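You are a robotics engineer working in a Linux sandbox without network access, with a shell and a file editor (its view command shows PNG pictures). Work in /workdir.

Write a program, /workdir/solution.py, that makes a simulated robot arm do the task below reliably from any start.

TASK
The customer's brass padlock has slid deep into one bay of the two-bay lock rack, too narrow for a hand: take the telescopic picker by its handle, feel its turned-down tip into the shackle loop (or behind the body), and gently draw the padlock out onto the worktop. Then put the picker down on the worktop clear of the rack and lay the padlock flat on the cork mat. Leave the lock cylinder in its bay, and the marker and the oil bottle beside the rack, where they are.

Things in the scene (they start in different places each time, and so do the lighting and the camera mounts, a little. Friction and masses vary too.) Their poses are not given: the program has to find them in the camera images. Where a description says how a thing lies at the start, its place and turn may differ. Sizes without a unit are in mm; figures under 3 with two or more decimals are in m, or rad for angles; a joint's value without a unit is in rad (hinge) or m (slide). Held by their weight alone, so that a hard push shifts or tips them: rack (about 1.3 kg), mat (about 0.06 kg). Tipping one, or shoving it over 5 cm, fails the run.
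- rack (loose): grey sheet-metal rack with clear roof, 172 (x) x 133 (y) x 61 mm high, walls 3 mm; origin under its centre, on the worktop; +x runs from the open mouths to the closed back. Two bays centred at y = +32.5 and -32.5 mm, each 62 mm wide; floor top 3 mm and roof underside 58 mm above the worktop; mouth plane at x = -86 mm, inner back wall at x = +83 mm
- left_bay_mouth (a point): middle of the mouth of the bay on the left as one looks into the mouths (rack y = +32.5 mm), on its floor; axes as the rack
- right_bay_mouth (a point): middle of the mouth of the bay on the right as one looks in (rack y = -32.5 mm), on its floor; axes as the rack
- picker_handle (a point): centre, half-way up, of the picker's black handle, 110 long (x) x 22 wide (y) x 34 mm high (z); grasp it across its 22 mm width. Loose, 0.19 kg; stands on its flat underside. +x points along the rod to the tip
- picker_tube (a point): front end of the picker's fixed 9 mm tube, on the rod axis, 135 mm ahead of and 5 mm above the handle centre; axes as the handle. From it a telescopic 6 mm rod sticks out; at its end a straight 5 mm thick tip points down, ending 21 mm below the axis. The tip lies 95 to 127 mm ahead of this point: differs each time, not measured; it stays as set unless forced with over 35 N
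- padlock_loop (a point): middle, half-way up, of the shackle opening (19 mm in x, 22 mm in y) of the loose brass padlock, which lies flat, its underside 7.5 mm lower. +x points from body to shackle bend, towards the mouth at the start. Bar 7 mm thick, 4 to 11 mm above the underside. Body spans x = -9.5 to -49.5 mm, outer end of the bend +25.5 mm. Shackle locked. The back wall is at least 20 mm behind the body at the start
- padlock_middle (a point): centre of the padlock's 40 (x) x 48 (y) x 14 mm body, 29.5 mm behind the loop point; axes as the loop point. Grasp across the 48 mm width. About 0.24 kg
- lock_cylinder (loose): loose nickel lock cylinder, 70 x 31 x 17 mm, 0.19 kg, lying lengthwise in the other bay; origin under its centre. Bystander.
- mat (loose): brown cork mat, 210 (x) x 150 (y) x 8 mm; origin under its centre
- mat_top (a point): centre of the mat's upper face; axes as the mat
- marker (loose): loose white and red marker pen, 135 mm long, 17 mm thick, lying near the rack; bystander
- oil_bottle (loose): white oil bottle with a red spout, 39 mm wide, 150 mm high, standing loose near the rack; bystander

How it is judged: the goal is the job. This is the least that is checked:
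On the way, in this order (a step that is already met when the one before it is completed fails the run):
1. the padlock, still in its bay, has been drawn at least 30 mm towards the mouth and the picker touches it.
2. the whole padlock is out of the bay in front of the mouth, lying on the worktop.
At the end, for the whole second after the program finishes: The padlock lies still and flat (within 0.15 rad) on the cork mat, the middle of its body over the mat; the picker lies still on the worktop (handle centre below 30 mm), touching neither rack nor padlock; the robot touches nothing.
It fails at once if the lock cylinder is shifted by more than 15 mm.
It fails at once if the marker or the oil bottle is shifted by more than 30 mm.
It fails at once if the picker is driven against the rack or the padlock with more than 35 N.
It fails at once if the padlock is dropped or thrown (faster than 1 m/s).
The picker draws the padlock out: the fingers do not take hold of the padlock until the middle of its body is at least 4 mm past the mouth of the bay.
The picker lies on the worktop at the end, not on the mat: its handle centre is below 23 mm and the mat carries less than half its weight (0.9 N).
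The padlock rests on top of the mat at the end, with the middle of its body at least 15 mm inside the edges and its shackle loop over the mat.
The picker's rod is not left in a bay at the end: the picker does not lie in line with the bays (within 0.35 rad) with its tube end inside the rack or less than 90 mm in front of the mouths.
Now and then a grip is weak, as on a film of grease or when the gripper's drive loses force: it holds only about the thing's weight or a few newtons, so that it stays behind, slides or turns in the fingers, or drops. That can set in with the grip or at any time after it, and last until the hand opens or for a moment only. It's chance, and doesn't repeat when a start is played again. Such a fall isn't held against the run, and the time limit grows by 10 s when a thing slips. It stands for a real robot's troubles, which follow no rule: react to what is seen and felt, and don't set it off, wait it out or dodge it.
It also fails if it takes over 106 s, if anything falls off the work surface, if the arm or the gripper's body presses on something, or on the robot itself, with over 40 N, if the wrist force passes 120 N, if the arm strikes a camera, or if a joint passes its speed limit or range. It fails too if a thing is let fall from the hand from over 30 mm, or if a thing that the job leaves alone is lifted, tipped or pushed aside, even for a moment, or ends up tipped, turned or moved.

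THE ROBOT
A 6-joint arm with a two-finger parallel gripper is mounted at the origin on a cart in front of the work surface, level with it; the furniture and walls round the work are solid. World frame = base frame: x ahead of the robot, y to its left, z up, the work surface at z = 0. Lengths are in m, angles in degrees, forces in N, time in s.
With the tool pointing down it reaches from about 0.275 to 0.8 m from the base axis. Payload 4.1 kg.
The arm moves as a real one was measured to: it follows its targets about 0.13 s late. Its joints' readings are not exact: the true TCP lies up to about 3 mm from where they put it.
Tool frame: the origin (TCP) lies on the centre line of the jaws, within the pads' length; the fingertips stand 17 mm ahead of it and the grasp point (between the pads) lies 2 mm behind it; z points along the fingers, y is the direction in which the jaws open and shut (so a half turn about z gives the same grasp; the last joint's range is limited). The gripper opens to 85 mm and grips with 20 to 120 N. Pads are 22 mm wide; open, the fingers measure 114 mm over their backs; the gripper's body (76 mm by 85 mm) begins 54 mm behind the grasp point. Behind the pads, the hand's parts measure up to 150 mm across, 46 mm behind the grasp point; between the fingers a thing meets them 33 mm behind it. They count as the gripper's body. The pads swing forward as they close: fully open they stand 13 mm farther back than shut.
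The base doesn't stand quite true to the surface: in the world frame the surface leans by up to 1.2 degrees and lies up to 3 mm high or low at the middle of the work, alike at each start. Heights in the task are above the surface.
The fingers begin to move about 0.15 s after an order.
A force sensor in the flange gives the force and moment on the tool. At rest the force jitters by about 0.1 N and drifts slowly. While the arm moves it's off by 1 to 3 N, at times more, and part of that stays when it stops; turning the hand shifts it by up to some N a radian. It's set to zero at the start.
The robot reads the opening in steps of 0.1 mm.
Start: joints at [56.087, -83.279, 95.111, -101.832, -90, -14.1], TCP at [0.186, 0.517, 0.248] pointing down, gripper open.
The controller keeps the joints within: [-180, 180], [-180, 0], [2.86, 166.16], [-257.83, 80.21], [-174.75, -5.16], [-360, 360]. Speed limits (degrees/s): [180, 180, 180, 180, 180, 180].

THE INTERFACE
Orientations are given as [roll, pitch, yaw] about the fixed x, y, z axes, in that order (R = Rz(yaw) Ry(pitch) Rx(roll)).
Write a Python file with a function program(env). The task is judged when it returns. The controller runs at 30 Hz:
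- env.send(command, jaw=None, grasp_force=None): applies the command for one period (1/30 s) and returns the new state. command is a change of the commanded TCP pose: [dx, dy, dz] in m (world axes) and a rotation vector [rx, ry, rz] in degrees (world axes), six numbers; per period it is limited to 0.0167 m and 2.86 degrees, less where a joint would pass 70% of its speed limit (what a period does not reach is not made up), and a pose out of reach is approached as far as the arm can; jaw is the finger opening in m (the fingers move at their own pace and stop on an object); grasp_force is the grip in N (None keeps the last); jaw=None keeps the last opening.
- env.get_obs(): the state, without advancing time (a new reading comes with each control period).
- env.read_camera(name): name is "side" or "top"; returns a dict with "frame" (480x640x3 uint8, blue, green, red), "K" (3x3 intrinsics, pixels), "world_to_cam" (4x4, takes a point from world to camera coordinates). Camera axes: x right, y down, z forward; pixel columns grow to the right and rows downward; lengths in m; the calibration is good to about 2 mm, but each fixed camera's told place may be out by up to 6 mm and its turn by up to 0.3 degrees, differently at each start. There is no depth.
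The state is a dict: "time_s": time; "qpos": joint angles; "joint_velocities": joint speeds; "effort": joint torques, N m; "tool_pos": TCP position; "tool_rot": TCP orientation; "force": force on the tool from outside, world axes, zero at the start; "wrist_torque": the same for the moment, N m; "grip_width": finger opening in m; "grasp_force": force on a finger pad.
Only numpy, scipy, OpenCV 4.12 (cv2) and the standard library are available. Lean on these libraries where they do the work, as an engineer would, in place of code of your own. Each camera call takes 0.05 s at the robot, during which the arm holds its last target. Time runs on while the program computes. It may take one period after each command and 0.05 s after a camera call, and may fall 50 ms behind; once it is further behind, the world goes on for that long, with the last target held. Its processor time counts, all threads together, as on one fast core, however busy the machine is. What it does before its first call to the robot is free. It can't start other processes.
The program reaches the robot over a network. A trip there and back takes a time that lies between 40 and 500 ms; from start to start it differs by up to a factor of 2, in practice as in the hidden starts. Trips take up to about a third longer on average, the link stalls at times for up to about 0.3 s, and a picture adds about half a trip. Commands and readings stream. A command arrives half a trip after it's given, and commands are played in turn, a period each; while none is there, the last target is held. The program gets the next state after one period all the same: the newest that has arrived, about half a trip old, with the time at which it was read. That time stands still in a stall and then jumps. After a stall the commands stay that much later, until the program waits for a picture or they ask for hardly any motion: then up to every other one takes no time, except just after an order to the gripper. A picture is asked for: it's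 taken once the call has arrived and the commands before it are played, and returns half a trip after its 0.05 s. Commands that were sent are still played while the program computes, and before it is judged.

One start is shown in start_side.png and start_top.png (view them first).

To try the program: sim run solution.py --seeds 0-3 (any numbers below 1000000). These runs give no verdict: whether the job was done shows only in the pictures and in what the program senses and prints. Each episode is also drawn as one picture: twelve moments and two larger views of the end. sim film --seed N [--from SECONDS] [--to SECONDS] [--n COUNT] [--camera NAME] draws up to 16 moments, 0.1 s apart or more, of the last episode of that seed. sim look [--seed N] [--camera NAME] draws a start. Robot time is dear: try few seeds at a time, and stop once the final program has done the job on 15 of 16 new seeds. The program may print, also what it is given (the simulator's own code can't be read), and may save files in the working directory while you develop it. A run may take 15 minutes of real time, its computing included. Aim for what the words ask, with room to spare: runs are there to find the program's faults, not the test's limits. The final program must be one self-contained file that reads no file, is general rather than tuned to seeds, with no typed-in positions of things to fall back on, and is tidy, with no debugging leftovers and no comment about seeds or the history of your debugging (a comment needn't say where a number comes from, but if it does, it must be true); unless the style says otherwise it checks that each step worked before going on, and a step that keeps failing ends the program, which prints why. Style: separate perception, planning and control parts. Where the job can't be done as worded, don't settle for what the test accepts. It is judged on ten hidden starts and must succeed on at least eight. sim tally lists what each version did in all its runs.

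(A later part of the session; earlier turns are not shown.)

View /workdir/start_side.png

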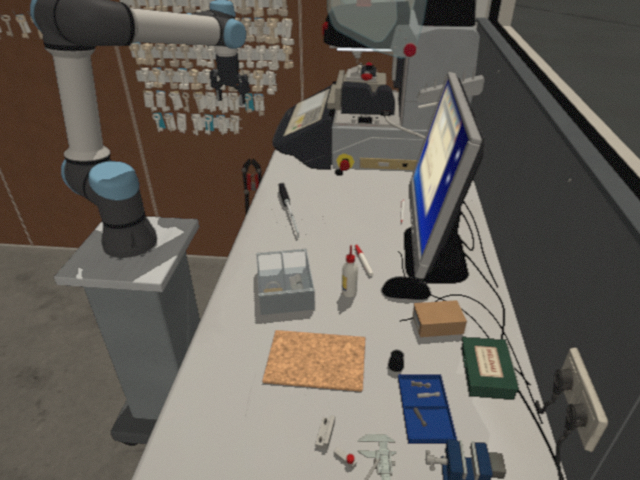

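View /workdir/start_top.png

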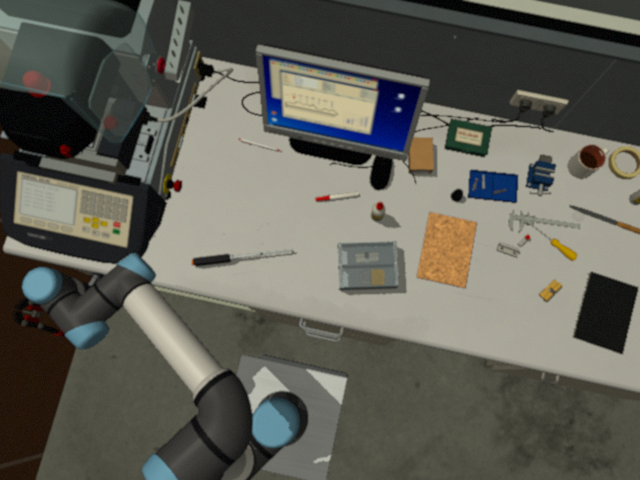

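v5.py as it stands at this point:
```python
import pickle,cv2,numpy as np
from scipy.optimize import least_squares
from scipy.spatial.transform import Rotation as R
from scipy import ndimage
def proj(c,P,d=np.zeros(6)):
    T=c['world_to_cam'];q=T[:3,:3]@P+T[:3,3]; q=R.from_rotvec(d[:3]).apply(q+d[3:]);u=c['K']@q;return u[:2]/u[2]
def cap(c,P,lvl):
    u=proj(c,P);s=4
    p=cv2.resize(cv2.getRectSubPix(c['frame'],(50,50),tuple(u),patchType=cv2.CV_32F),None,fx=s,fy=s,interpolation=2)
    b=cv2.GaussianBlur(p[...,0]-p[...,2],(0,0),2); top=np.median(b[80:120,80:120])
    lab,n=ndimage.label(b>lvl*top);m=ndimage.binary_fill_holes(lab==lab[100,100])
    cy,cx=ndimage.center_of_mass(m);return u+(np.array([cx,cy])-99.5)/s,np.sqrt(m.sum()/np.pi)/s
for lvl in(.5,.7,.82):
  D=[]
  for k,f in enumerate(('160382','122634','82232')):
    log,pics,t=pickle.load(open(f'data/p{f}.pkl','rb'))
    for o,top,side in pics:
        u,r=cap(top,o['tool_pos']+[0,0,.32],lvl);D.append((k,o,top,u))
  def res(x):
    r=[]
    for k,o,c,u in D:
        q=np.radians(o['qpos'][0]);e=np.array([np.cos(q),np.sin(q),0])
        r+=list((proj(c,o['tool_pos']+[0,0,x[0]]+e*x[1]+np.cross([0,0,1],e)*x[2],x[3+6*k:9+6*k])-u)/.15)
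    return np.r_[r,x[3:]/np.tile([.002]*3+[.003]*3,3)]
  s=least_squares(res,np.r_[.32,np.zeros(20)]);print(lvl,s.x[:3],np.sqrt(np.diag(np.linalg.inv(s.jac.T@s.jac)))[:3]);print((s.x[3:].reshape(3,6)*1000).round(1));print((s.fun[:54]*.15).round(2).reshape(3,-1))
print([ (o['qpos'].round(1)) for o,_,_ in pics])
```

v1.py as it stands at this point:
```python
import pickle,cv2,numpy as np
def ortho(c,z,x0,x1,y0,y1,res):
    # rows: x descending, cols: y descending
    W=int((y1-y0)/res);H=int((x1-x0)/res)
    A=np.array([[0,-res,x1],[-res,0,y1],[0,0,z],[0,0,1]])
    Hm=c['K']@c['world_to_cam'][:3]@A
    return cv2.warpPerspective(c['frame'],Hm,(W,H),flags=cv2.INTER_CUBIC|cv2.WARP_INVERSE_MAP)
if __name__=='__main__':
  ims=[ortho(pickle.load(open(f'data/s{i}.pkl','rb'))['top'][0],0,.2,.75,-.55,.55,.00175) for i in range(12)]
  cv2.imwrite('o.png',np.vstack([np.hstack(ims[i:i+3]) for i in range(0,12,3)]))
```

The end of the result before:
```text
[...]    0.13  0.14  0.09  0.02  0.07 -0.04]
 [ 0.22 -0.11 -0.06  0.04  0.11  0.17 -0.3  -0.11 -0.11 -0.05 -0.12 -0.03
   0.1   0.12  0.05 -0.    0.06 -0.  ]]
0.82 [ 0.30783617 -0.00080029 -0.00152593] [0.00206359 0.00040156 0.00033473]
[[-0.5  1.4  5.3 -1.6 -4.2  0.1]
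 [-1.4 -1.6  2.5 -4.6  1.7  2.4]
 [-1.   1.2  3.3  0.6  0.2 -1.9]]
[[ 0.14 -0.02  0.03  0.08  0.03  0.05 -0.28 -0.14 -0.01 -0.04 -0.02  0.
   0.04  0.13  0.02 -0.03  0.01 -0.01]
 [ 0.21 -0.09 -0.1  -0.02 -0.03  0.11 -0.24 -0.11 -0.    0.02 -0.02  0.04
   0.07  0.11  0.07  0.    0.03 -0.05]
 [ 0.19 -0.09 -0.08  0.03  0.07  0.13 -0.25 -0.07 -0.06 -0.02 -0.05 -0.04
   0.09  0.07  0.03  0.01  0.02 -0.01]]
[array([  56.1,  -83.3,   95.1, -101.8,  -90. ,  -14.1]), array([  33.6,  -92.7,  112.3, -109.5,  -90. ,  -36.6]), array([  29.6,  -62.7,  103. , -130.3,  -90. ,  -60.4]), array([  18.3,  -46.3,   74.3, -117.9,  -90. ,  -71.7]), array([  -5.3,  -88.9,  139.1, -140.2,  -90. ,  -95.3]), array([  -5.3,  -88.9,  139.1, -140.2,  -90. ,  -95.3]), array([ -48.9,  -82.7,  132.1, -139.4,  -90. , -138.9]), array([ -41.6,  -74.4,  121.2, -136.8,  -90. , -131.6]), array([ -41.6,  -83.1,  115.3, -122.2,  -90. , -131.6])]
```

```bash
cd /workdir; cat >> v5.py <<'E'
def tgt(o):
    q=np.radians(o['qpos'][0]);e=np.array([np.cos(q),np.sin(q),0]);return o['tool_pos']+[0,0,.308]-e*.0008-np.cross([0,0,1],e)*.0015
def fit(ob): return least_squares(lambda x:np.r_[np.concatenate([(proj(c,tgt(o),x)-u)/.2 for k,o,c,u in ob]),x/([.0025]*3+[.003]*3)],np.zeros(6)).x
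for k in range(3):
    ob=[d for d in D if d[0]==k];full=fit(ob);c=ob[0][2]
    for sub in([],[0],[0,2],[0,3],[0,4],[0,2,4]):
        x=fit([ob[i] for i in sub]) if sub else np.zeros(6)
        print(k,sub,[((proj(c,P,x)-proj(c,P,full))*3).round(1) for P in np.array([[.45,.35,.02],[.55,-.1,0],[.55,-.35,0]])])
E
python3 v5.py | tail -18
```

```text
0 [] [array([-0.9,  5.3]), array([-0.8,  2.8]), array([-0.6,  1.5])]
0 [0] [array([-1.5, -2.4]), array([-1.5, -4.4]), array([-1.4, -5.4])]
0 [0, 2] [array([-0.3, -0.7]), array([-0.1, -1.4]), array([ 0. , -1.8])]
0 [0, 3] [array([0.2, 0.3]), array([0.4, 0.6]), array([0.5, 0.8])]
0 [0, 4] [array([-0.5, -0.4]), array([-0.3, -0.6]), array([-0.3, -0.7])]
0 [0, 2, 4] [array([-0.3, -0.3]), array([-0.1, -0.5]), array([-0.1, -0.6])]
1 [] [array([ 7.2, -3.4]), array([ 7.6, -4.5]), array([ 8.1, -5.1])]
1 [0] [array([ 0.1, -1.3]), array([ 0.9, -2.6]), array([ 1.4, -3.1])]
1 [0, 2] [array([ 0.4, -0.4]), array([ 1.2, -1. ]), array([ 1.7, -1.3])]
1 [0, 3] [array([0.5, 0.7]), array([1.1, 0.7]), array([1.4, 0.8])]
1 [0, 4] [array([-0.3, -0.1]), array([ 0.1, -0.5]), array([ 0.3, -0.7])]
1 [0, 2, 4] [array([ 0. , -0.2]), array([ 0.5, -0.4]), array([ 0.7, -0.6])]
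2 [] [array([-2.3, -0.9]), array([-2.8, -2.3]), array([-3.1, -3.2])]
2 [0] [array([-1.7, -0.9]), array([-2.3, -2.4]), array([-2.5, -3.2])]
2 [0, 2] [array([-0.4, -0.6]), array([-0.3, -1.4]), array([-0.3, -1.8])]
2 [0, 3] [array([0.3, 0.4]), array([0.5, 0.5]), array([0.6, 0.6])]
2 [0, 4] [array([-0.3,  0.1]), array([-0.1, -0.3]), array([-0. , -0.5])]
2 [0, 2, 4] [array([-0.2, -0.2]), array([ 0. , -0.5]), array([ 0.1, -0.6])]
```

```bash
cd /workdir; cat > p_head.py <<'E'
"""Draw a padlock out of a narrow rack bay with a telescopic picker and lay it on a cork mat.

The file has four parts: perception (pictures to poses), planning (poses to paths), control
(paths to commands, with force guards) and the job, which runs, checks and repeats the steps.

Everything is in metres and radians in the worktop frame: the base frame, tilted and shifted so
that the worktop is z = 0. A planar pose is an array [x, y, yaw].
"""
from dataclasses import dataclass

import cv2
import numpy as np
from scipy import ndimage, sparse
from scipy.optimize import least_squares, minimize
from scipy.sparse.csgraph import dijkstra
from scipy.spatial.transform import Rotation

# Calibration of the cell, the same at every start.
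WORKTOP_HEIGHT = 0.0057                      # plane probed with the fingertips, in the base frame
WORKTOP_SLOPE = (-0.01167, 0.00577)
WRIST_CAP = (-0.0008, -0.0015, 0.308)        # blue cap from the TCP: outwards, sideways, up

# Sizes of the things.
RACK_HALF = np.array([0.086, 0.0665])
RACK_HEIGHT = 0.061
RACK_FLOOR = 0.003
BAY_Y = 0.0325
BODY_HALF = np.array([0.020, 0.024])         # padlock; its pose is that of the body's middle
BODY_HEIGHT = 0.0145
LOOP_X = 0.0295
SHACKLE_END_X = 0.055
SHACKLE_HEIGHT = 0.011
HANDLE_HALF = np.array([0.055, 0.011, 0.017])
ROD_HEIGHT = 0.022
REACH_RANGE = (0.230, 0.262)                 # handle centre to tip
COLLAR_TO_TIP = 0.090                        # the dark collar on the rod slides with the tip
MAT_HALF = np.array([0.105, 0.075])
MAT_HEIGHT = 0.008


class StepFailed(Exception):
    """A step did not have the effect it should have had."""


def wrap(angle):
    return (angle + np.pi) % (2 * np.pi) - np.pi


def place(pose, points):
    """Points given in the frame of a pose (or of a stack of poses), in the worktop frame."""
    pose, points = np.asarray(pose, float), np.asarray(points, float)
    if points.ndim > 1:
        pose = pose[..., None, :]
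    c, s = np.cos(pose[..., 2]), np.sin(pose[..., 2])
    x, y = points[..., 0], points[..., 1]
    return np.stack([pose[..., 0] + c * x - s * y, pose[..., 1] + s * x + c * y], -1)


def local(pose, points):
    """Worktop points in the frame of a pose."""
    return place([0, 0, -pose[2]], np.asarray(points)[..., :2] - pose[:2])


def shifted(pose, x=0.0, y=0.0, turn=0.0):
    return np.r_[place(pose, [x, y]), pose[2] + turn]


def box_distance(points, half):
    """Signed distance of points from a centred rectangle."""
    d = np.abs(points) - half
    return np.linalg.norm(np.maximum(d, 0), axis=-1) + np.minimum(d.max(-1), 0)


def worktop_to_base():
    normal = np.array([-WORKTOP_SLOPE[0], -WORKTOP_SLOPE[1], 1.0])
    transform = np.eye(4)
    transform[:3, :3] = Rotation.align_vectors([normal], [[0, 0, 1]])[0].as_matrix()
    transform[2, 3] = WORKTOP_HEIGHT
    return transform


WORKTOP_TO_BASE = worktop_to_base()
E
cat > p_perc.py <<'E'


# ------------------------------------------------------------------------------------------------
# Perception
# ------------------------------------------------------------------------------------------------

CELL = 0.0025
MAP_X = np.arange(0.15, 0.85, CELL)          # the overhead map covers the arm's reach
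MAP_Y = np.arange(-0.65, 0.65, CELL)
MAP_POINTS = np.stack(np.meshgrid(MAP_X, MAP_Y, indexing="ij"), -1)
PIXEL_BLUR = 0.0022                          # width of an edge in the top picture


def grid(xs, ys):
    return np.stack(np.meshgrid(xs, ys, indexing="ij"), -1)


def disc(diameter):
    n = int(diameter / CELL) | 1
    return cv2.getStructuringElement(cv2.MORPH_ELLIPSE, (n, n))


def blobs(mask, min_area, max_area):
    """Masks of the map's connected regions whose area lies in the given range."""
    count, labels, stats, _ = cv2.connectedComponentsWithStats(mask.astype(np.uint8))
    areas = stats[:, cv2.CC_STAT_AREA] * CELL ** 2
    return [labels == i for i in range(1, count) if min_area <= areas[i] <= max_area]


def opened(mask, diameter):
    return cv2.morphologyEx(mask.astype(np.uint8), cv2.MORPH_OPEN, disc(diameter)) > 0


def rectangle(mask):
    """Pose (x along the long side), length and width of the rectangle round a map region."""
    centre, size, angle = cv2.minAreaRect(MAP_POINTS[mask].astype(np.float32))
    yaw = np.radians(angle) + (np.pi / 2 if size[1] > size[0] else 0)
    return np.r_[centre, yaw], max(size), min(size)


def brightness(colours):
    return colours.mean(-1)


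def warmth(colours):
    """Red against blue, whatever the shading."""
    return (colours[..., 2] - colours[..., 0]) / (colours[..., 2] + colours[..., 0] + 0.1)


def redness(colours):
    """Red against green, whatever the shading."""
    return (colours[..., 2] - colours[..., 1]) / (colours[..., 2] + colours[..., 1] + 0.1)


def soft_inside(distance):
    """Coverage of a blurred shape, from the signed distance to its outline."""
    return 0.5 - 0.5 * np.tanh(distance / (1.2 * PIXEL_BLUR))


class Camera:
    """A fixed camera, whose told mounting is corrected from sightings of the wrist cap."""

    def __init__(self, shot):
        self.intrinsics = np.asarray(shot["K"])
        self.told = np.asarray(shot["world_to_cam"]) @ WORKTOP_TO_BASE
        self.sightings = []
        self._correct(np.zeros(6))
        table = self.sample(shot["frame"].astype(np.float32), MAP_POINTS, 0.0).reshape(-1, 3)
        self.white = np.median(table[brightness(table) > np.percentile(brightness(table), 45)], 0)

    def _correct(self, error):
        correction = np.eye(4)
        correction[:3, :3] = Rotation.from_rotvec(error[:3]).as_matrix()
        correction[:3, 3] = error[3:]
        extrinsics = correction @ self.told
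        self.matrix = self.intrinsics @ extrinsics[:3]
        self.eye = np.linalg.inv(extrinsics)[:3, 3]

    def image(self, shot):
        """The picture in units of the worktop's colour."""
        return shot["frame"].astype(np.float32) / self.white

    def project(self, xy, z):
        m = self.matrix
        h = np.asarray(xy) @ m[:, :2].T + np.asarray(z)[..., None] * m[:, 2] + m[:, 3]
        return h[..., :2] / h[..., 2:]

    def along_ray(self, xy, z, new_z):
        """Where the line of sight through a point passes another height."""
        return xy + (self.eye[:2] - xy) * (new_z - z) / (self.eye[2] - z)

    def sample(self, image, xy, z):
        """Image values at a two-dimensional array of points."""
        pixels = self.project(xy, z).astype(np.float32)
        return cv2.remap(image, pixels, None, cv2.INTER_LINEAR, borderMode=cv2.BORDER_REPLICATE)

    def calibrate(self, image, cap):
        """Refit the mounting with one more picture of the cap, whose true place is given."""
        zoom, size = 4, 50
        guess = self.project(cap[:2], cap[2])
        crop = cv2.getRectSubPix(image[..., 0] - image[..., 2], (size, size), tuple(guess))
        blue = cv2.resize(crop, None, fx=zoom, fy=zoom, interpolation=cv2.INTER_CUBIC)
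        blue = cv2.GaussianBlur(blue, (0, 0), 2)
        mid = size * zoom // 2
        level = np.median(blue[mid - 20:mid + 20, mid - 20:mid + 20])
        labels, _ = ndimage.label(blue > 0.8 * level)
        face = ndimage.binary_fill_holes(labels == np.median(labels[mid - 4:mid + 5, mid]))
        if level < 0.1 or not 9 < np.sqrt(face.sum() / np.pi) / zoom < 20:
            return
        centre = np.array(ndimage.center_of_mass(face))[::-1]
        self.sightings.append((cap, guess + (centre - mid + 0.5) / zoom))
        caps, pixels = map(np.array, zip(*self.sightings))

        def misfit(error):
            self._correct(error)
            return np.r_[(self.project(caps[:, :2], caps[:, 2]) - pixels).ravel() / 0.2,
                         error[:3] / 0.0025, error[3:] / 0.003]

        self._correct(least_squares(misfit, np.zeros(6)).x)


def rack_edge_score(camera, log_image, poses):
    """How much contrast the picture has across the rack's edges, for each of a stack of poses."""
    hx, hy = RACK_HALF
    along, across = np.linspace(-0.9, 0.9, 12) * hx, np.linspace(-0.9, 0.9, 12) * hy
    eye_y = place(poses * [0, 0, -1], camera.eye[:2] - poses[:, :2, None].swapaxes(1, 2)[:, 0][:, None][:, 0][0] * 0)
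E
python3 - <<'E'
s=open('/workdir/p_perc.py').read()
s=s[:s.index('def rack_edge_score')]
s+='''def rack_edge_score(camera, shade, poses):
    """How much contrast the picture has across the rack's edges, for each of a stack of poses."""
    hx, hy = RACK_HALF
    run = np.linspace(-0.9, 0.9, 10)

    def step(axis, offset, z):
        """Mean rise in shade across a line of the rack, going outwards."""
        line = np.zeros((len(run), 2))
        line[:, axis], line[:, 1 - axis] = offset, run * RACK_HALF[1 - axis]
        out = np.eye(2)[axis] * np.sign(offset) * 0.003
        outer, inner = (camera.sample(shade, place(poses, line + d), z) for d in (out, -out))
        return np.clip(outer - inner, -0.4, 0.4).mean(1)

    to_eye = camera.eye[:2] - poses[:, :2]
    eye_y = to_eye[:, 1] * np.cos(poses[:, 2]) - to_eye[:, 0] * np.sin(poses[:, 2])
    score = 0
    for side in (-1, 1):
        rim, foot = step(1, side * hy, RACK_HEIGHT), step(1, side * hy, 0.0)
        score += np.where(side * eye_y > hy, foot - rim, rim)     # the wall we face is dark
        score += np.abs(step(0, side * hx, RACK_HEIGHT))
        score += step(0, side * (hx - ROOF_RAIL), RACK_HEIGHT)
    return score


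def refine_rack(camera, image, guess):
    shade = np.log(brightness(image) + 0.05)
    steps = np.array([0.003, 0.003, 0.03])
    result = minimize(lambda d: -rack_edge_score(camera, shade, (guess + d * steps)[None])[0],
                      np.zeros(3), method="Nelder-Mead",
                      options=dict(initial_simplex=np.r_[np.zeros((1, 3)), np.eye(3)],
                                   xatol=0.05, fatol=0.002))
    return guess + result.x * steps


def find_rack(camera, image):
    """Poses of the rack and, roughly, of the padlock: a brass patch deep inside a grey box."""
    colours = camera.sample(image, MAP_POINTS, RACK_FLOOR + BODY_HEIGHT)
    shade = cv2.GaussianBlur(np.log(brightness(image) + 0.05), (0, 0), 0.7)
    brass = opened((warmth(colours) > 0.12) & (redness(colours) < 0.14), 0.015)
    turns, depths, sides = (g.ravel() for g in np.meshgrid(
        np.radians(np.arange(0, 360, 4)), np.arange(0.005, 0.056, 0.005),
        np.add.outer([-BAY_Y, BAY_Y], [-0.006, 0, 0.006]).ravel()))
    best = (0.6, None, None)
    for patch in blobs(brass, 0.0009, 0.0035):
        middle = MAP_POINTS[patch].mean(0)
        poses = np.c_[np.tile(middle, (len(turns), 1)), turns]
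        poses[:, :2] -= place(poses * [0, 0, 1], [1, 0]) * depths[:, None]
        poses[:, :2] -= place(poses * [0, 0, 1], [0, 1]) * sides[:, None]
        scores = rack_edge_score(camera, shade, poses)
        if scores.max() > best[0]:
            best = (scores.max(), poses[scores.argmax()], middle)
    if best[1] is None:
        raise StepFailed("no rack with a brass padlock in it is in view")
    rack = refine_rack(camera, image, best[1])
    return rack, np.r_[best[2], rack[2] + np.pi]


def refine_padlock(camera, image, guess, rack, floor):
    """Fit the brass body and the shackle, less what the rack's walls hide, to the picture."""
    z = floor + BODY_HEIGHT
    xy = place(guess, grid(np.arange(-0.034, 0.064, 0.002), np.arange(-0.036, 0.037, 0.002)))
    colours = camera.sample(image, xy, z)
    yellow = (colours[..., 2] + colours[..., 1]) / 2 - colours[..., 0]
    low, high = local(rack, xy), local(rack, camera.along_ray(xy, z, RACK_HEIGHT))
    visible = np.ones(yellow.shape)
    for wall in (-2 * BAY_Y, 0, 2 * BAY_Y):
        middle, spread = (low + high) / 2 - [0, wall], np.abs(high - low) / 2
        visible *= 1 - soft_inside(box_distance(middle, spread + [RACK_HALF[0], 0.0015]))
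    shackle_xy = camera.along_ray(xy, z, floor + SHACKLE_HEIGHT - 0.003)

    def layers(pose):
        body = soft_inside(box_distance(local(pose, xy), BODY_HALF - 0.004) - 0.004)
        p = local(pose, shackle_xy)
        off_bar = np.hypot(np.maximum(p[..., 0] - SHACKLE_END_X + 0.018, 0), p[..., 1]) - 0.0145
        shackle = soft_inside(np.abs(off_bar) - 0.003) * (p[..., 0] > 0) * (1 - body)
        return np.c_[(body * visible).ravel(), (shackle * visible).ravel(), np.ones(body.size)]

    def misfit(pose):
        model = layers(pose)
        return model @ np.linalg.lstsq(model, yellow.ravel(), rcond=None)[0] - yellow.ravel()

    return least_squares(misfit, guess, x_scale=[0.001, 0.001, 0.04], max_nfev=15).x


def find_picker(camera, image):
    """Pose of the handle, a black bar with an orange cap at its rear end."""
    colours = camera.sample(image, MAP_POINTS, HANDLE_HALF[2])
    orange = (warmth(colours) > 0.3) & (redness(colours) > 0.12)
    for level in (0.42, 0.33, 0.26):
        for bar in blobs(opened((brightness(colours) < level) & ~orange, 0.013), 0.0018, 0.0055):
            pose, length, width = rectangle(bar)
            if not (0.095 < length < 0.130 and width < 0.046):
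                continue
            ends = [(np.linalg.norm(MAP_POINTS[orange] - place(pose, [x, 0]), axis=1) < 0.016).sum()
                    for x in (-0.058, 0.058)]
            if max(ends) >= 3:
                return refine_handle(camera, image, shifted(pose, turn=np.pi * np.argmax(ends)))
    raise StepFailed("the picker's handle is not in view")


def refine_handle(camera, image, guess):
    """Fit the handle's silhouette; shadows and worktop are clipped to the same grey."""
    z = HANDLE_HALF[2]
    xy = place(guess, grid(np.arange(-0.045, 0.072, 0.002), np.arange(-0.03, 0.031, 0.002)))
    seen = brightness(camera.sample(image, xy, z))
    black = np.percentile(seen, 15)
    clip = black + 0.25
    eye = local(guess, camera.eye)
    lean = np.abs(eye) / camera.eye[2] * z

    def misfit(pose):
        cover = soft_inside(box_distance(local(pose, xy), HANDLE_HALF[:2] + lean * 0.7))
        return (np.minimum(1 - (1 - black) * cover, clip) - np.minimum(seen, clip)).ravel()

    return least_squares(misfit, guess, x_scale=[0.001, 0.001, 0.02], max_nfev=15).x
'''
open('/workdir/p_perc.py','w').write(s)
s=open('/workdir/p_head.py').read()
s=s.replace("BAY_Y =","ROOF_RAIL = 0.010                            # width of the light strips at the roof's ends\nBAY_Y =")
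open('/workdir/p_head.py','w').write(s)
E
cat > t1.py <<'E'
import pickle,time,glob
exec(open('p_head.py').read()+open('p_perc.py').read())
def show(cam,img,pose,z,xs,ys): return np.clip(cam.sample(img,place(pose,grid(xs,ys)),z)*200,0,255).astype(np.uint8).transpose(1,0,2)[::-1].copy()
A=[];B=[];C=[]
for i in range(12):
    d=pickle.load(open(f'data/s{i}.pkl','rb'));t=time.time()
    cam=Camera(d['top'][0]);img=cam.image(d['top'][0])
    rack,pl=find_rack(cam,img);t1=time.time();pl=refine_padlock(cam,img,pl,rack,.003);t2=time.time();pk=find_picker(cam,img);t3=time.time()
    img2=cam.image(d['top'][1]);rack2,pl2=find_rack(cam,img2);pl2=refine_padlock(cam,img2,pl2,rack,.003)
    print(i,rack.round(3),(local(rack,pl)*1000).round(1),np.degrees(wrap(pl[2]-rack[2]-np.pi)).round(1),((pl2-pl)*1000).round(1),pk.round(3),np.round([t1-t,t2-t1,t3-t2],2), rack_edge_score(cam,np.log(brightness(img)+.05),rack[None]))
    r=.0005
    a=show(cam,img,rack,.061,np.arange(-.11,.11,r),np.arange(-.1,.1,r));A.append(a.copy())
    cv2.rectangle(a,(48,67),(392,333),(0,0,255),1)
    pts=local(rack,cam.along_ray(place(pl,[[.02,.024],[-.02,.024],[-.02,-.024],[.02,-.024],[.02,.024],[.02,.011],[.039,.011],[.039,-.011],[.02,-.011]]),.0175,.061))
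    cv2.polylines(a,[np.c_[(pts[:,0]+.11)/r,(.1-pts[:,1])/r].round().astype(np.int32)],False,(0,255,0),1);B.append(a)
    c=show(cam,img,pk,.022,np.arange(-.08,.29,.0004),np.arange(-.03,.03,.0004));cv2.rectangle(c,(62,47),(337,102),(0,0,255),1);cv2.line(c,(850,75),(920,75),(0,0,255));C.append(c)
cv2.imwrite('o.png',np.vstack([np.hstack(B[i:i+4]) for i in(0,4,8)]))
m=np.zeros((400,1850,3),np.uint8);m[:,:440]=np.mean(A,0)
cv2.imwrite('o2.png',np.vstack([np.hstack(C[i:i+2]) for i in range(0,12,2)]+[m]))
E
python3 t1.py
```

View /workdir/o.png

View /workdir/o2.png

```text
0 [ 0.609 -0.018  4.589] [ 28.7 -28.9] 1.8 [0.  0.1 4. ] [0.38  0.256 0.182] [0.43 0.03 0.03] [1.7350901]
1 [ 0.574 -0.114  5.033] [ 27.9 -33.6] -0.8 [-0.1  0.   7.4] [0.407 0.291 5.668] [0.42 0.04 0.06] [1.9890358]
2 [ 0.51  -0.12   4.629] [ 21.5 -32.6] -4.9 [-0.  -0.  -0.9] [0.479 0.095 1.845] [0.35 0.03 0.04] [1.8397335]
3 [ 0.536 -0.091  4.872] [ 33.1 -35.6] -4.1 [ 0.1 -0.   1.1] [0.407 0.404 5.041] [0.36 0.04 0.03] [1.8827145]
4 [ 0.49  -0.036  4.611] [ 35.5 -32.7] -3.0 [ 0.  -0.   1.3] [0.38  0.379 5.767] [0.27 0.03 0.03] [1.9707112]
5 [ 0.579 -0.069  4.712] [15.5 30.1] -4.9 [ 0. -0.  0.] [0.506 0.173 1.911] [0.24 0.03 0.04] [1.969867]
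6 [ 0.594 -0.011  4.763] [39.4 33.2] -1.8 [ 0.  -0.   0.8] [0.391 0.338 5.295] [0.34 0.03 0.03] [1.7621415]
7 [ 0.595 -0.117  4.699] [ 34.9 -31.1] 2.6 [0.1 0.  4.8] [0.459 0.171 0.716] [0.23 0.04 0.04] [2.1589108]
8 [ 0.593 -0.031  4.967] [35.8 32.1] -2.0 [-0.   0.  -0.7] [0.455 0.29  5.744] [0.22 0.04 0.04] [2.0492432]
9 [ 0.486 -0.04   4.958] [33.4 37. ] 4.6 [ 0.  -0.  -2.7] [0.391 0.435 5.482] [0.45 0.04 0.04] [1.957076]
10 [ 0.578 -0.225  4.649] [ 24.8 -28.6] 3.9 [0.  0.  0.2] [0.516 0.393 5.494] [0.32 0.03 0.03] [1.6751174]
11 [ 0.437 -0.019  4.597] [19.4 33.8] -3.7 [ 0.  -0.  -1.7] [0.381 0.244 5.771] [0.35 0.03 0.04] [1.6054407]
```

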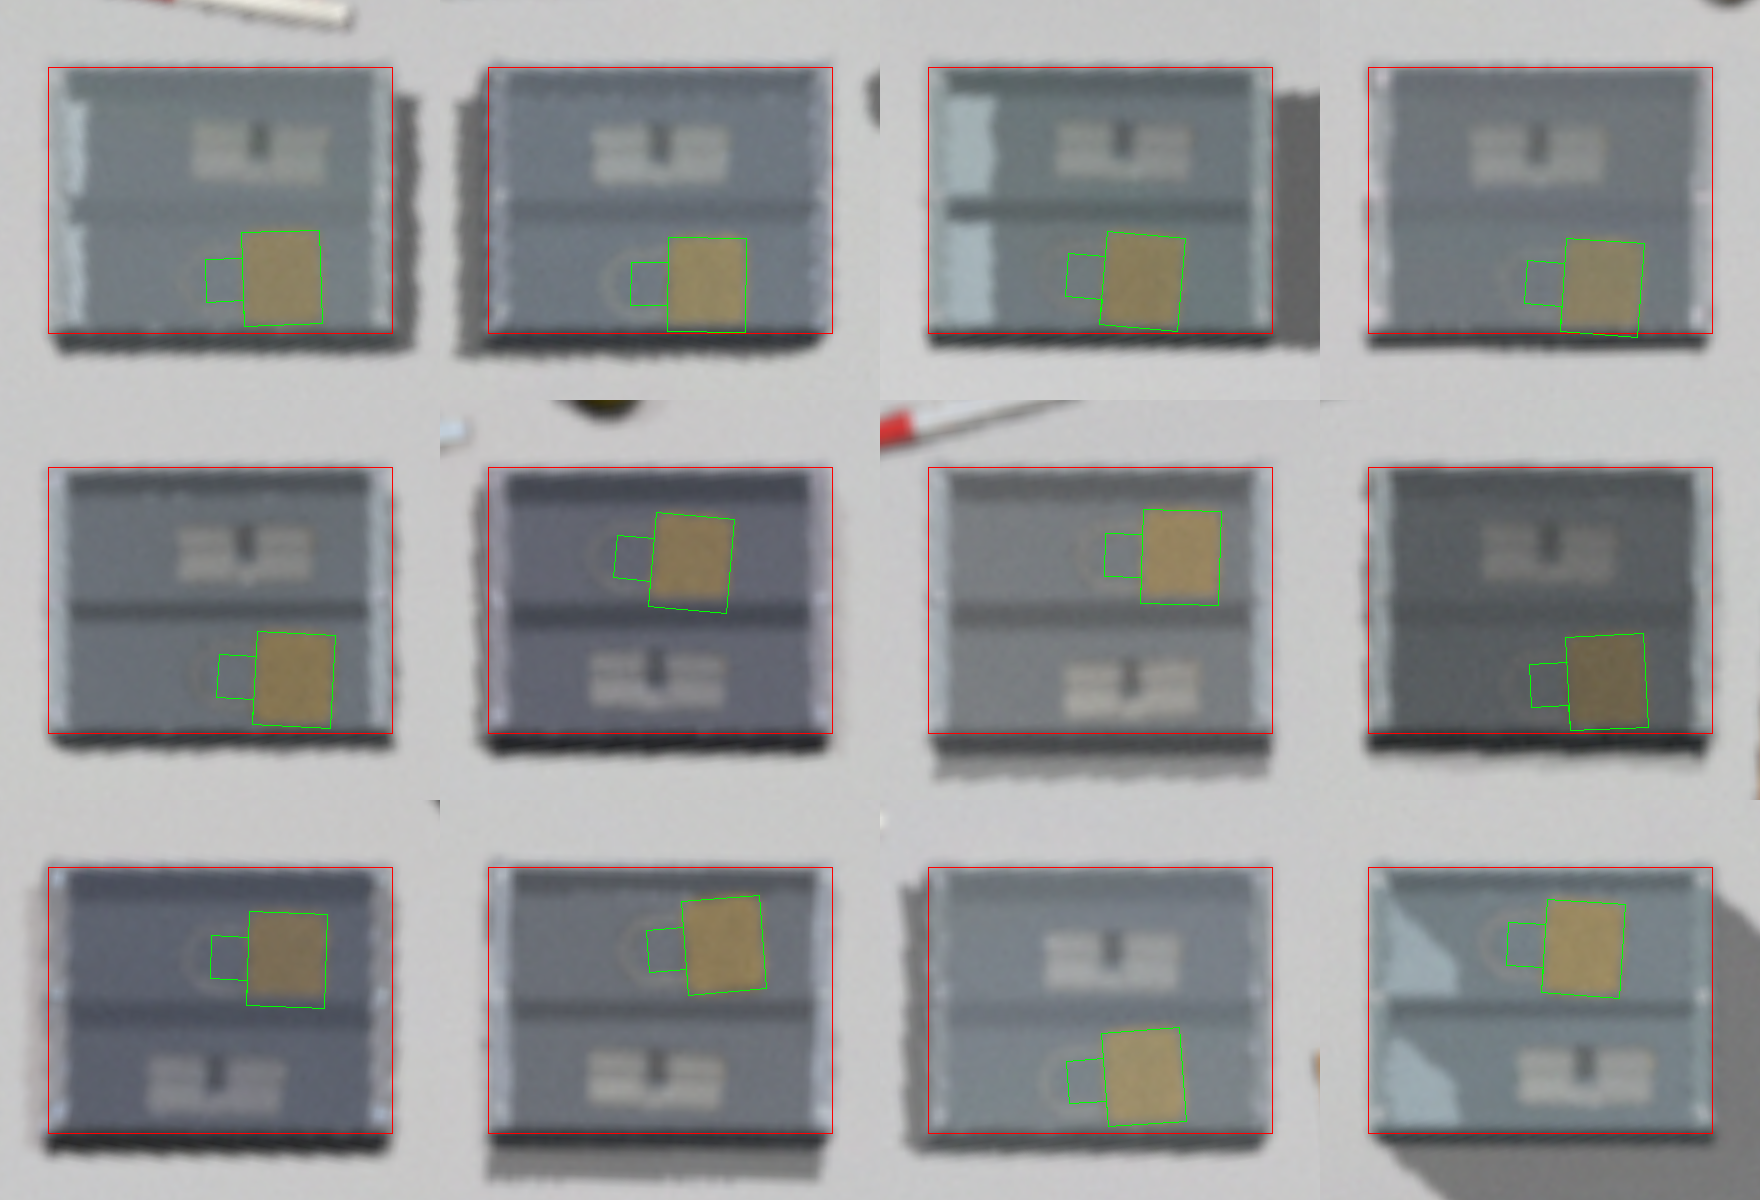

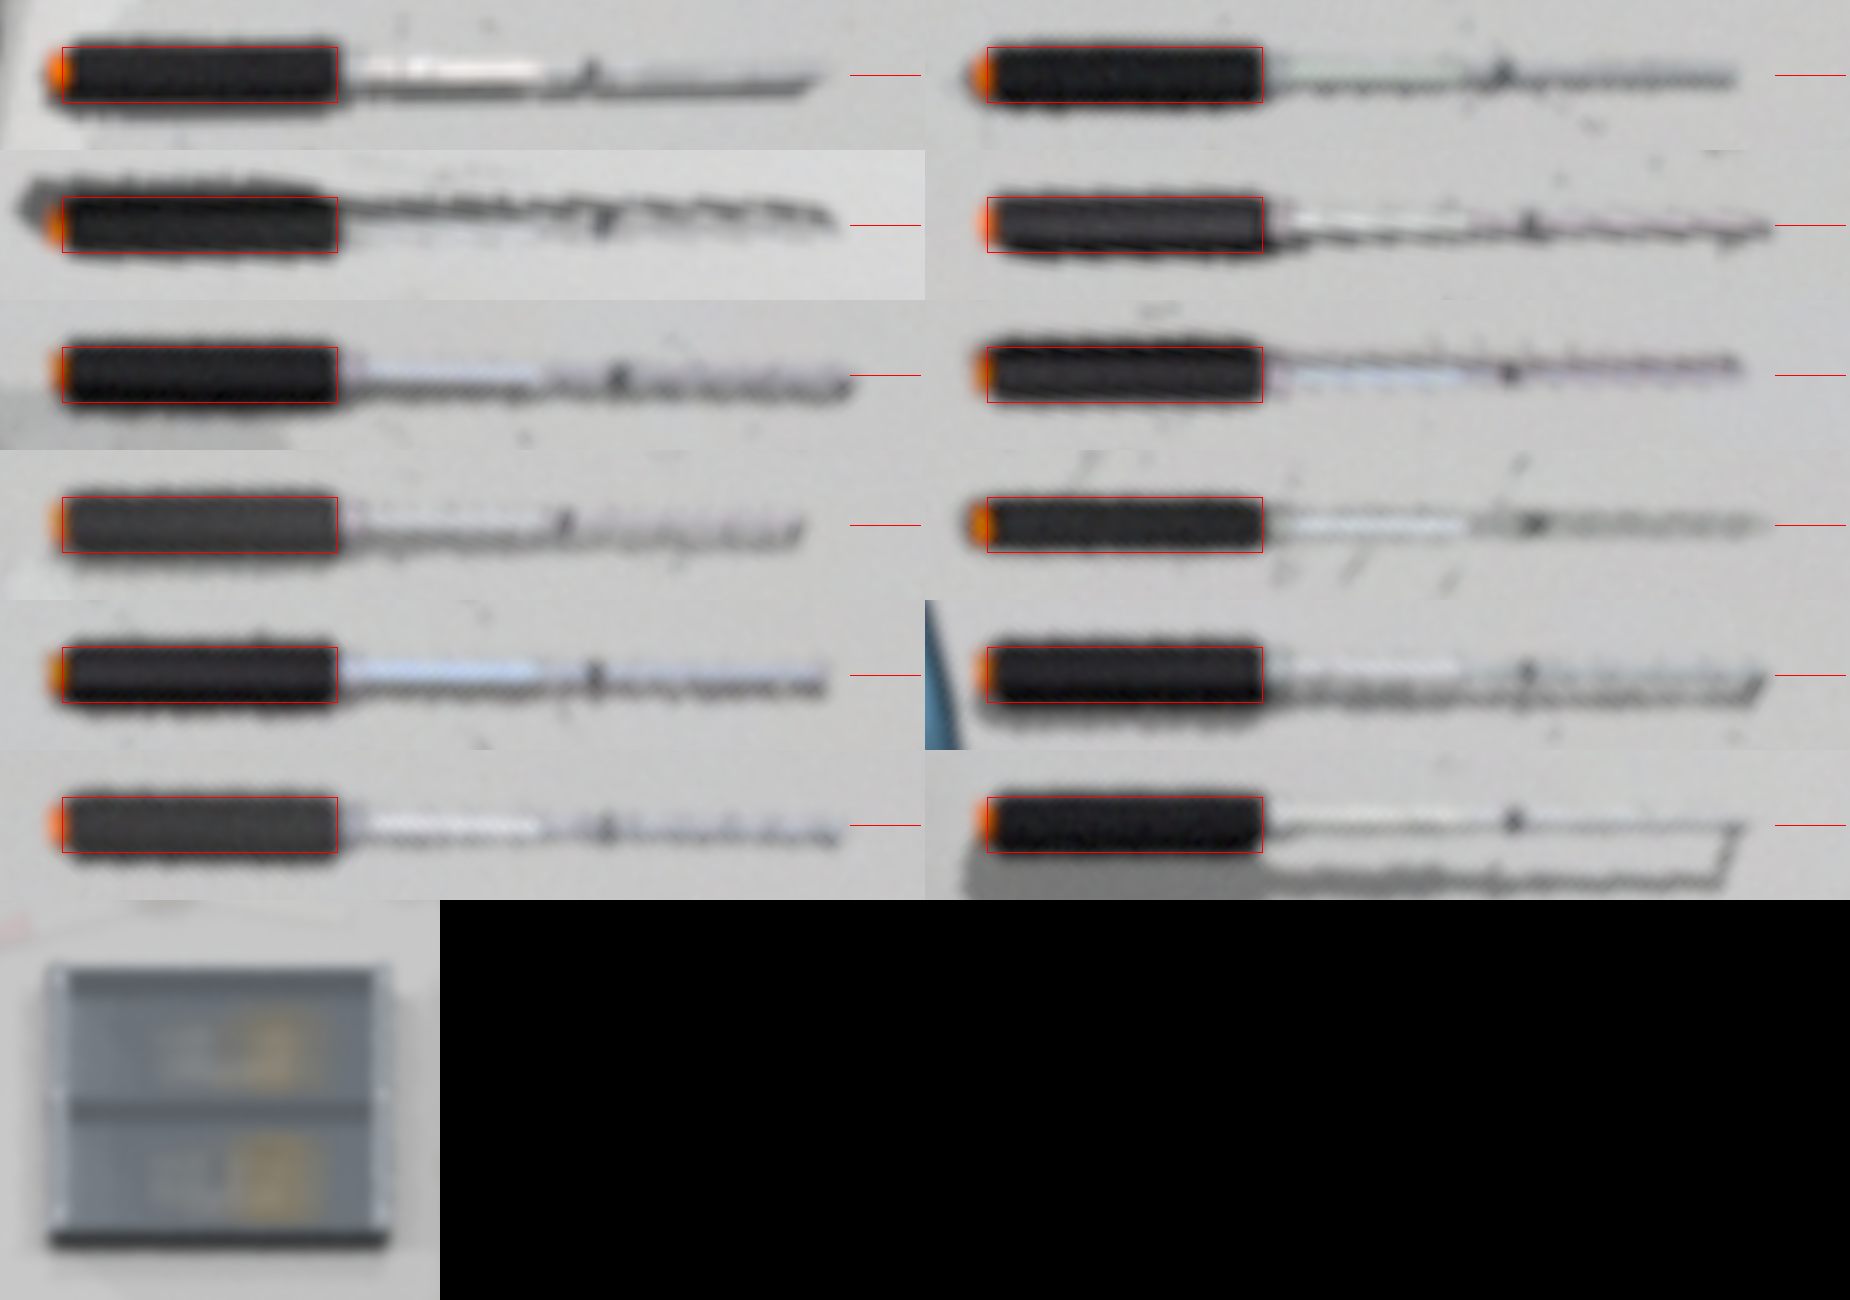

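```bash
cd /workdir; sed -i 's/^COLLAR_TO_TIP = 0.090 /COLLAR_TO_TIP = 0.0915/' p_head.py
cat >> p_perc.py <<'E'


def measure_reach(camera, image, handle):
    """Distance from the handle's centre to the tip, from the rod's collar and the rod's end."""
    xs, ys = np.arange(0.12, 0.29, 0.0005), np.arange(-0.016, 0.0161, 0.001)
    strip = brightness(camera.sample(image, place(handle, grid(xs, ys)), ROD_HEIGHT))
    reaches = np.arange(REACH_RANGE[0] - 0.002, REACH_RANGE[1] + 0.002, 0.0005)

    def at(profile, x):
        return np.interp(x, xs, profile)

    spots = []
    for row in strip.T[np.abs(ys) < 0.0045]:
        collar = reaches - COLLAR_TO_TIP
        spots.append((at(row, collar - 0.007) + at(row, collar + 0.007)) / 2 - at(row, collar))
    rod = np.abs(strip - np.median(strip[-30:]))[:, np.abs(ys) < 0.006].mean(1)
    ends = at(rod, reaches - 0.001) - at(rod, reaches + 0.006)
    return reaches[np.argmax(np.mean(spots, 0) + ends)]


def find_mat(camera, image):
    colours = camera.sample(image, MAP_POINTS, MAT_HEIGHT)
    for sheet in blobs(opened(warmth(colours) > 0.2, 0.03), 0.024, 0.04):
        pose, length, width = rectangle(sheet)
        if np.abs([length, width] - 2 * MAT_HALF).max() < 0.025:
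            return pose
    raise StepFailed("the cork mat is not in view")


def find_bystanders(top, image, side, side_image, rack):
    """The bottle's axis and points along the marker, both found from their red caps."""
    z = MARKER_RADIUS
    colours = top.sample(image, MAP_POINTS, z)
    near = np.linalg.norm(MAP_POINTS - rack[:2], axis=-1) < 0.38
    bottles, markers = [], []
    for cap in blobs(opened((redness(colours) > 0.33) & near, 0.008), 0.0002, 0.002):
        pose = rectangle(cap)[0]
        heights = np.linspace(0.10, 0.135, 8)[:, None]
        ray = top.along_ray(MAP_POINTS[cap].mean(0), z, heights)
        across = ray[:, None] + np.array([[-0.006, 0], [0, 0], [0.006, 0]])
        if redness(side.sample(side_image, across, heights)).max() > 0.33:
            bottles.append(top.along_ray(MAP_POINTS[cap].mean(0), z, BOTTLE_CAP_HEIGHT))
            continue
        turns = np.add.outer([0, np.pi], np.radians(np.arange(-20, 21, 2))).ravel()
        poses = pose + np.outer(turns, [0, 0, 1])
        run = np.linspace(0.035, 0.10, 12)
        left, middle, right = (top.sample(image, place(poses, np.c_[run, run * 0 + y]), z).mean(1)
                               for y in (-0.012, 0, 0.012))
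        barrel = poses[np.abs(2 * middle - left - right).sum(1).argmax()]
        markers.extend(place(barrel, np.outer(np.linspace(-0.016, 0.106, 14), [1, 0])))
    return bottles, markers


def find_furniture(camera, image, known):
    """The x of the worktop's front edge, and a map of the dark or coloured things not yet known."""
    colours = camera.sample(image, MAP_POINTS, 0.0)
    bare = opened((brightness(colours) > 0.7) & (np.abs(warmth(colours)) < 0.15), 0.03)
    worktop = max(blobs(bare, 0.0, np.inf), key=np.sum)
    edge = np.median(MAP_X[worktop.argmax(0)][worktop.any(0)])
    solid = (brightness(colours) < 0.3) | (np.abs(warmth(colours)) > 0.3)
    return edge, opened(solid & ~known & (MAP_POINTS[..., 0] > edge + 0.02), 0.008)


def box_map(pose, half):
    return box_distance(local(pose, MAP_POINTS), half)


def points_map(points, radius):
    gaps = [np.linalg.norm(MAP_POINTS - p, axis=-1) for p in points]
    return np.min(gaps + [np.ones(MAP_POINTS.shape[:2])], 0) - radius


def picker_map(handle):
    rod = box_map(shifted(handle, 0.16), [0.105, 0.005])
    return np.minimum(box_map(handle, HANDLE_HALF[:2] + [0.006, 0]), rod)


def find_padlock(camera, image, first_image, rack, mat):
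    """Pose of the padlock and the height it lies at: in its bay, on the worktop or on the mat."""
    z = BODY_HEIGHT + RACK_FLOOR
    colours = camera.sample(cv2.GaussianBlur(image, (0, 0), 0.8), MAP_POINTS, z)
    before = camera.sample(cv2.GaussianBlur(first_image, (0, 0), 0.8), MAP_POINTS, z)
    in_rack, on_mat = box_map(rack, RACK_HALF) < 0, box_map(mat, MAT_HALF + 0.005) < 0
    new = np.where(on_mat, redness(colours) < redness(before) - 0.03, warmth(before) < 0.08)
    brass = (warmth(colours) > 0.12) & (redness(colours) < 0.14) & (new | in_rack)
    patches = blobs(opened(brass, 0.015), 0.0009, 0.0035)
    if not patches:
        raise StepFailed("the padlock is not in view")
    guess = rectangle(max(patches, key=np.sum))[0]
    return guess
E
sed -i 's/^MAT_HEIGHT = 0.008/&\nMARKER_RADIUS = 0.0085\nBOTTLE_RADIUS = 0.020\nBOTTLE_CAP_HEIGHT = 0.118/' p_head.py
cat > t2.py <<'E'
import pickle,time,glob
exec(open('p_head.py').read()+open('p_perc.py').read())
B=[]
for i in range(12):
    d=pickle.load(open(f'data/s{i}.pkl','rb'));t=time.time()
    cam=Camera(d['top'][0]);img=cam.image(d['top'][0]);side=Camera(d['side'][0]);simg=side.image(d['side'][0])
    rack,pl=find_rack(cam,img);pk=find_picker(cam,img);mat=find_mat(cam,img)
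    img2=cam.image(d['top'][1])
    bo,ma=find_bystanders(cam,img,side,simg,rack)
    known=(box_map(rack,RACK_HALF)<.06)|(picker_map(pk)<.02)|(box_map(mat,MAT_HALF)<.015)|(points_map(bo,.02)<.05)
    edge,fur=find_furniture(cam,img,known)
    print(i,measure_reach(cam,img,pk).round(4),measure_reach(cam,img2,find_picker(cam,img2)).round(4),edge.round(3),mat.round(3),[local(rack,b).round(3) for b in bo],len(ma),local(rack,np.array(ma))[[0,-1]].round(3).tolist(),cam.white,round(time.time()-t,2))
    a=np.clip(cam.sample(img,MAP_POINTS,0)*190,0,255).astype(np.uint8)
    a[fur]=(255,0,255)
    for m in(points_map(bo,.02),points_map(ma,.0085),box_map(mat,MAT_HALF),picker_map(pk)): a[np.abs(m-.003)<.0013]=(0,255,0)
    a[np.abs(MAP_X-edge).argmin()]=(255,0,0)
    B.append(cv2.resize(a[::-1,::-1],None,fx=1.2,fy=1.2))
cv2.imwrite('o.png',np.vstack([np.hstack(B[i:i+3]) for i in range(0,12,3)]))
E
python3 t2.py
```

View /workdir/o.png

```text
0 0.2475 0.247 0.298 [ 0.509 -0.399  3.049] [array([0.155, 0.099])] 14 [[-0.065, 0.13], [0.056, 0.114]] [154.4414  163.53906 164.92578] 0.96
1 0.2425 0.2425 0.29 [ 0.469 -0.377  3.089] [array([0.148, 0.07 ])] 14 [[-0.137, 0.127], [-0.015, 0.135]] [140.05469 158.39209 165.36426] 0.8
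2 0.253 0.253 0.3 [ 0.532 -0.411  3.142] [array([-0.004,  0.151])] 14 [[-0.181, 0.149], [-0.061, 0.172]] [161.90625 174.15918 177.23975] 0.64
3 0.254 0.254 0.293 [ 0.587 -0.312  0.115] [array([0.097, 0.128])] 14 [[-0.122, 0.161], [0.0, 0.155]] [157.01953 162.25    163.46387] 0.62
4 0.259 0.259 0.288 [ 0.443 -0.26   0.1  ] [array([0.128, 0.21 ])] 14 [[-0.05, 0.144], [0.071, 0.156]] [175.54102 187.95703 189.7959 ] 0.71
5 0.245 0.2455 0.293 [ 0.581 -0.321  3.085] [array([-0.028,  0.122])] 14 [[-0.227, 0.088], [-0.105, 0.085]] [162.78125 180.70215 185.08301] 0.72
6 0.238 0.238 0.295 [ 0.601 -0.363  3.054] [array([0.151, 0.071])] 14 [[-0.136, 0.094], [-0.015, 0.113]] [155.78125 158.95898 158.99023] 0.77
7 0.255 0.255 0.3 [ 0.516 -0.306  3.058] [array([0.146, 0.09 ])] 14 [[-0.182, 0.109], [-0.061, 0.128]] [144.72656 151.78125 152.96094] 0.58
8 0.2495 0.2495 0.293 [ 0.597 -0.362  3.055] [array([0.167, 0.042])] 14 [[-0.099, 0.168], [0.02, 0.142]] [161.0625  185.59082 193.     ] 0.57
9 0.253 0.253 0.303 [ 0.47  -0.262  0.067] [array([0.18, 0.16])] 14 [[-0.032, 0.256], [0.083, 0.214]] [165.4414 176.6748 179.    ] 0.81
10 0.2545 0.2545 0.293 [ 0.459 -0.422  0.088] [array([-0.206,  0.049])] 14 [[-0.237, 0.115], [-0.116, 0.107]] [152.45508 165.96484 171.51758] 0.77
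11 0.2465 0.2465 0.288 [ 0.505 -0.281  3.068] [] 28 [[-0.066, 0.239], [0.105, 0.395]] [153.10547 161.20312 163.39062] 0.75
```

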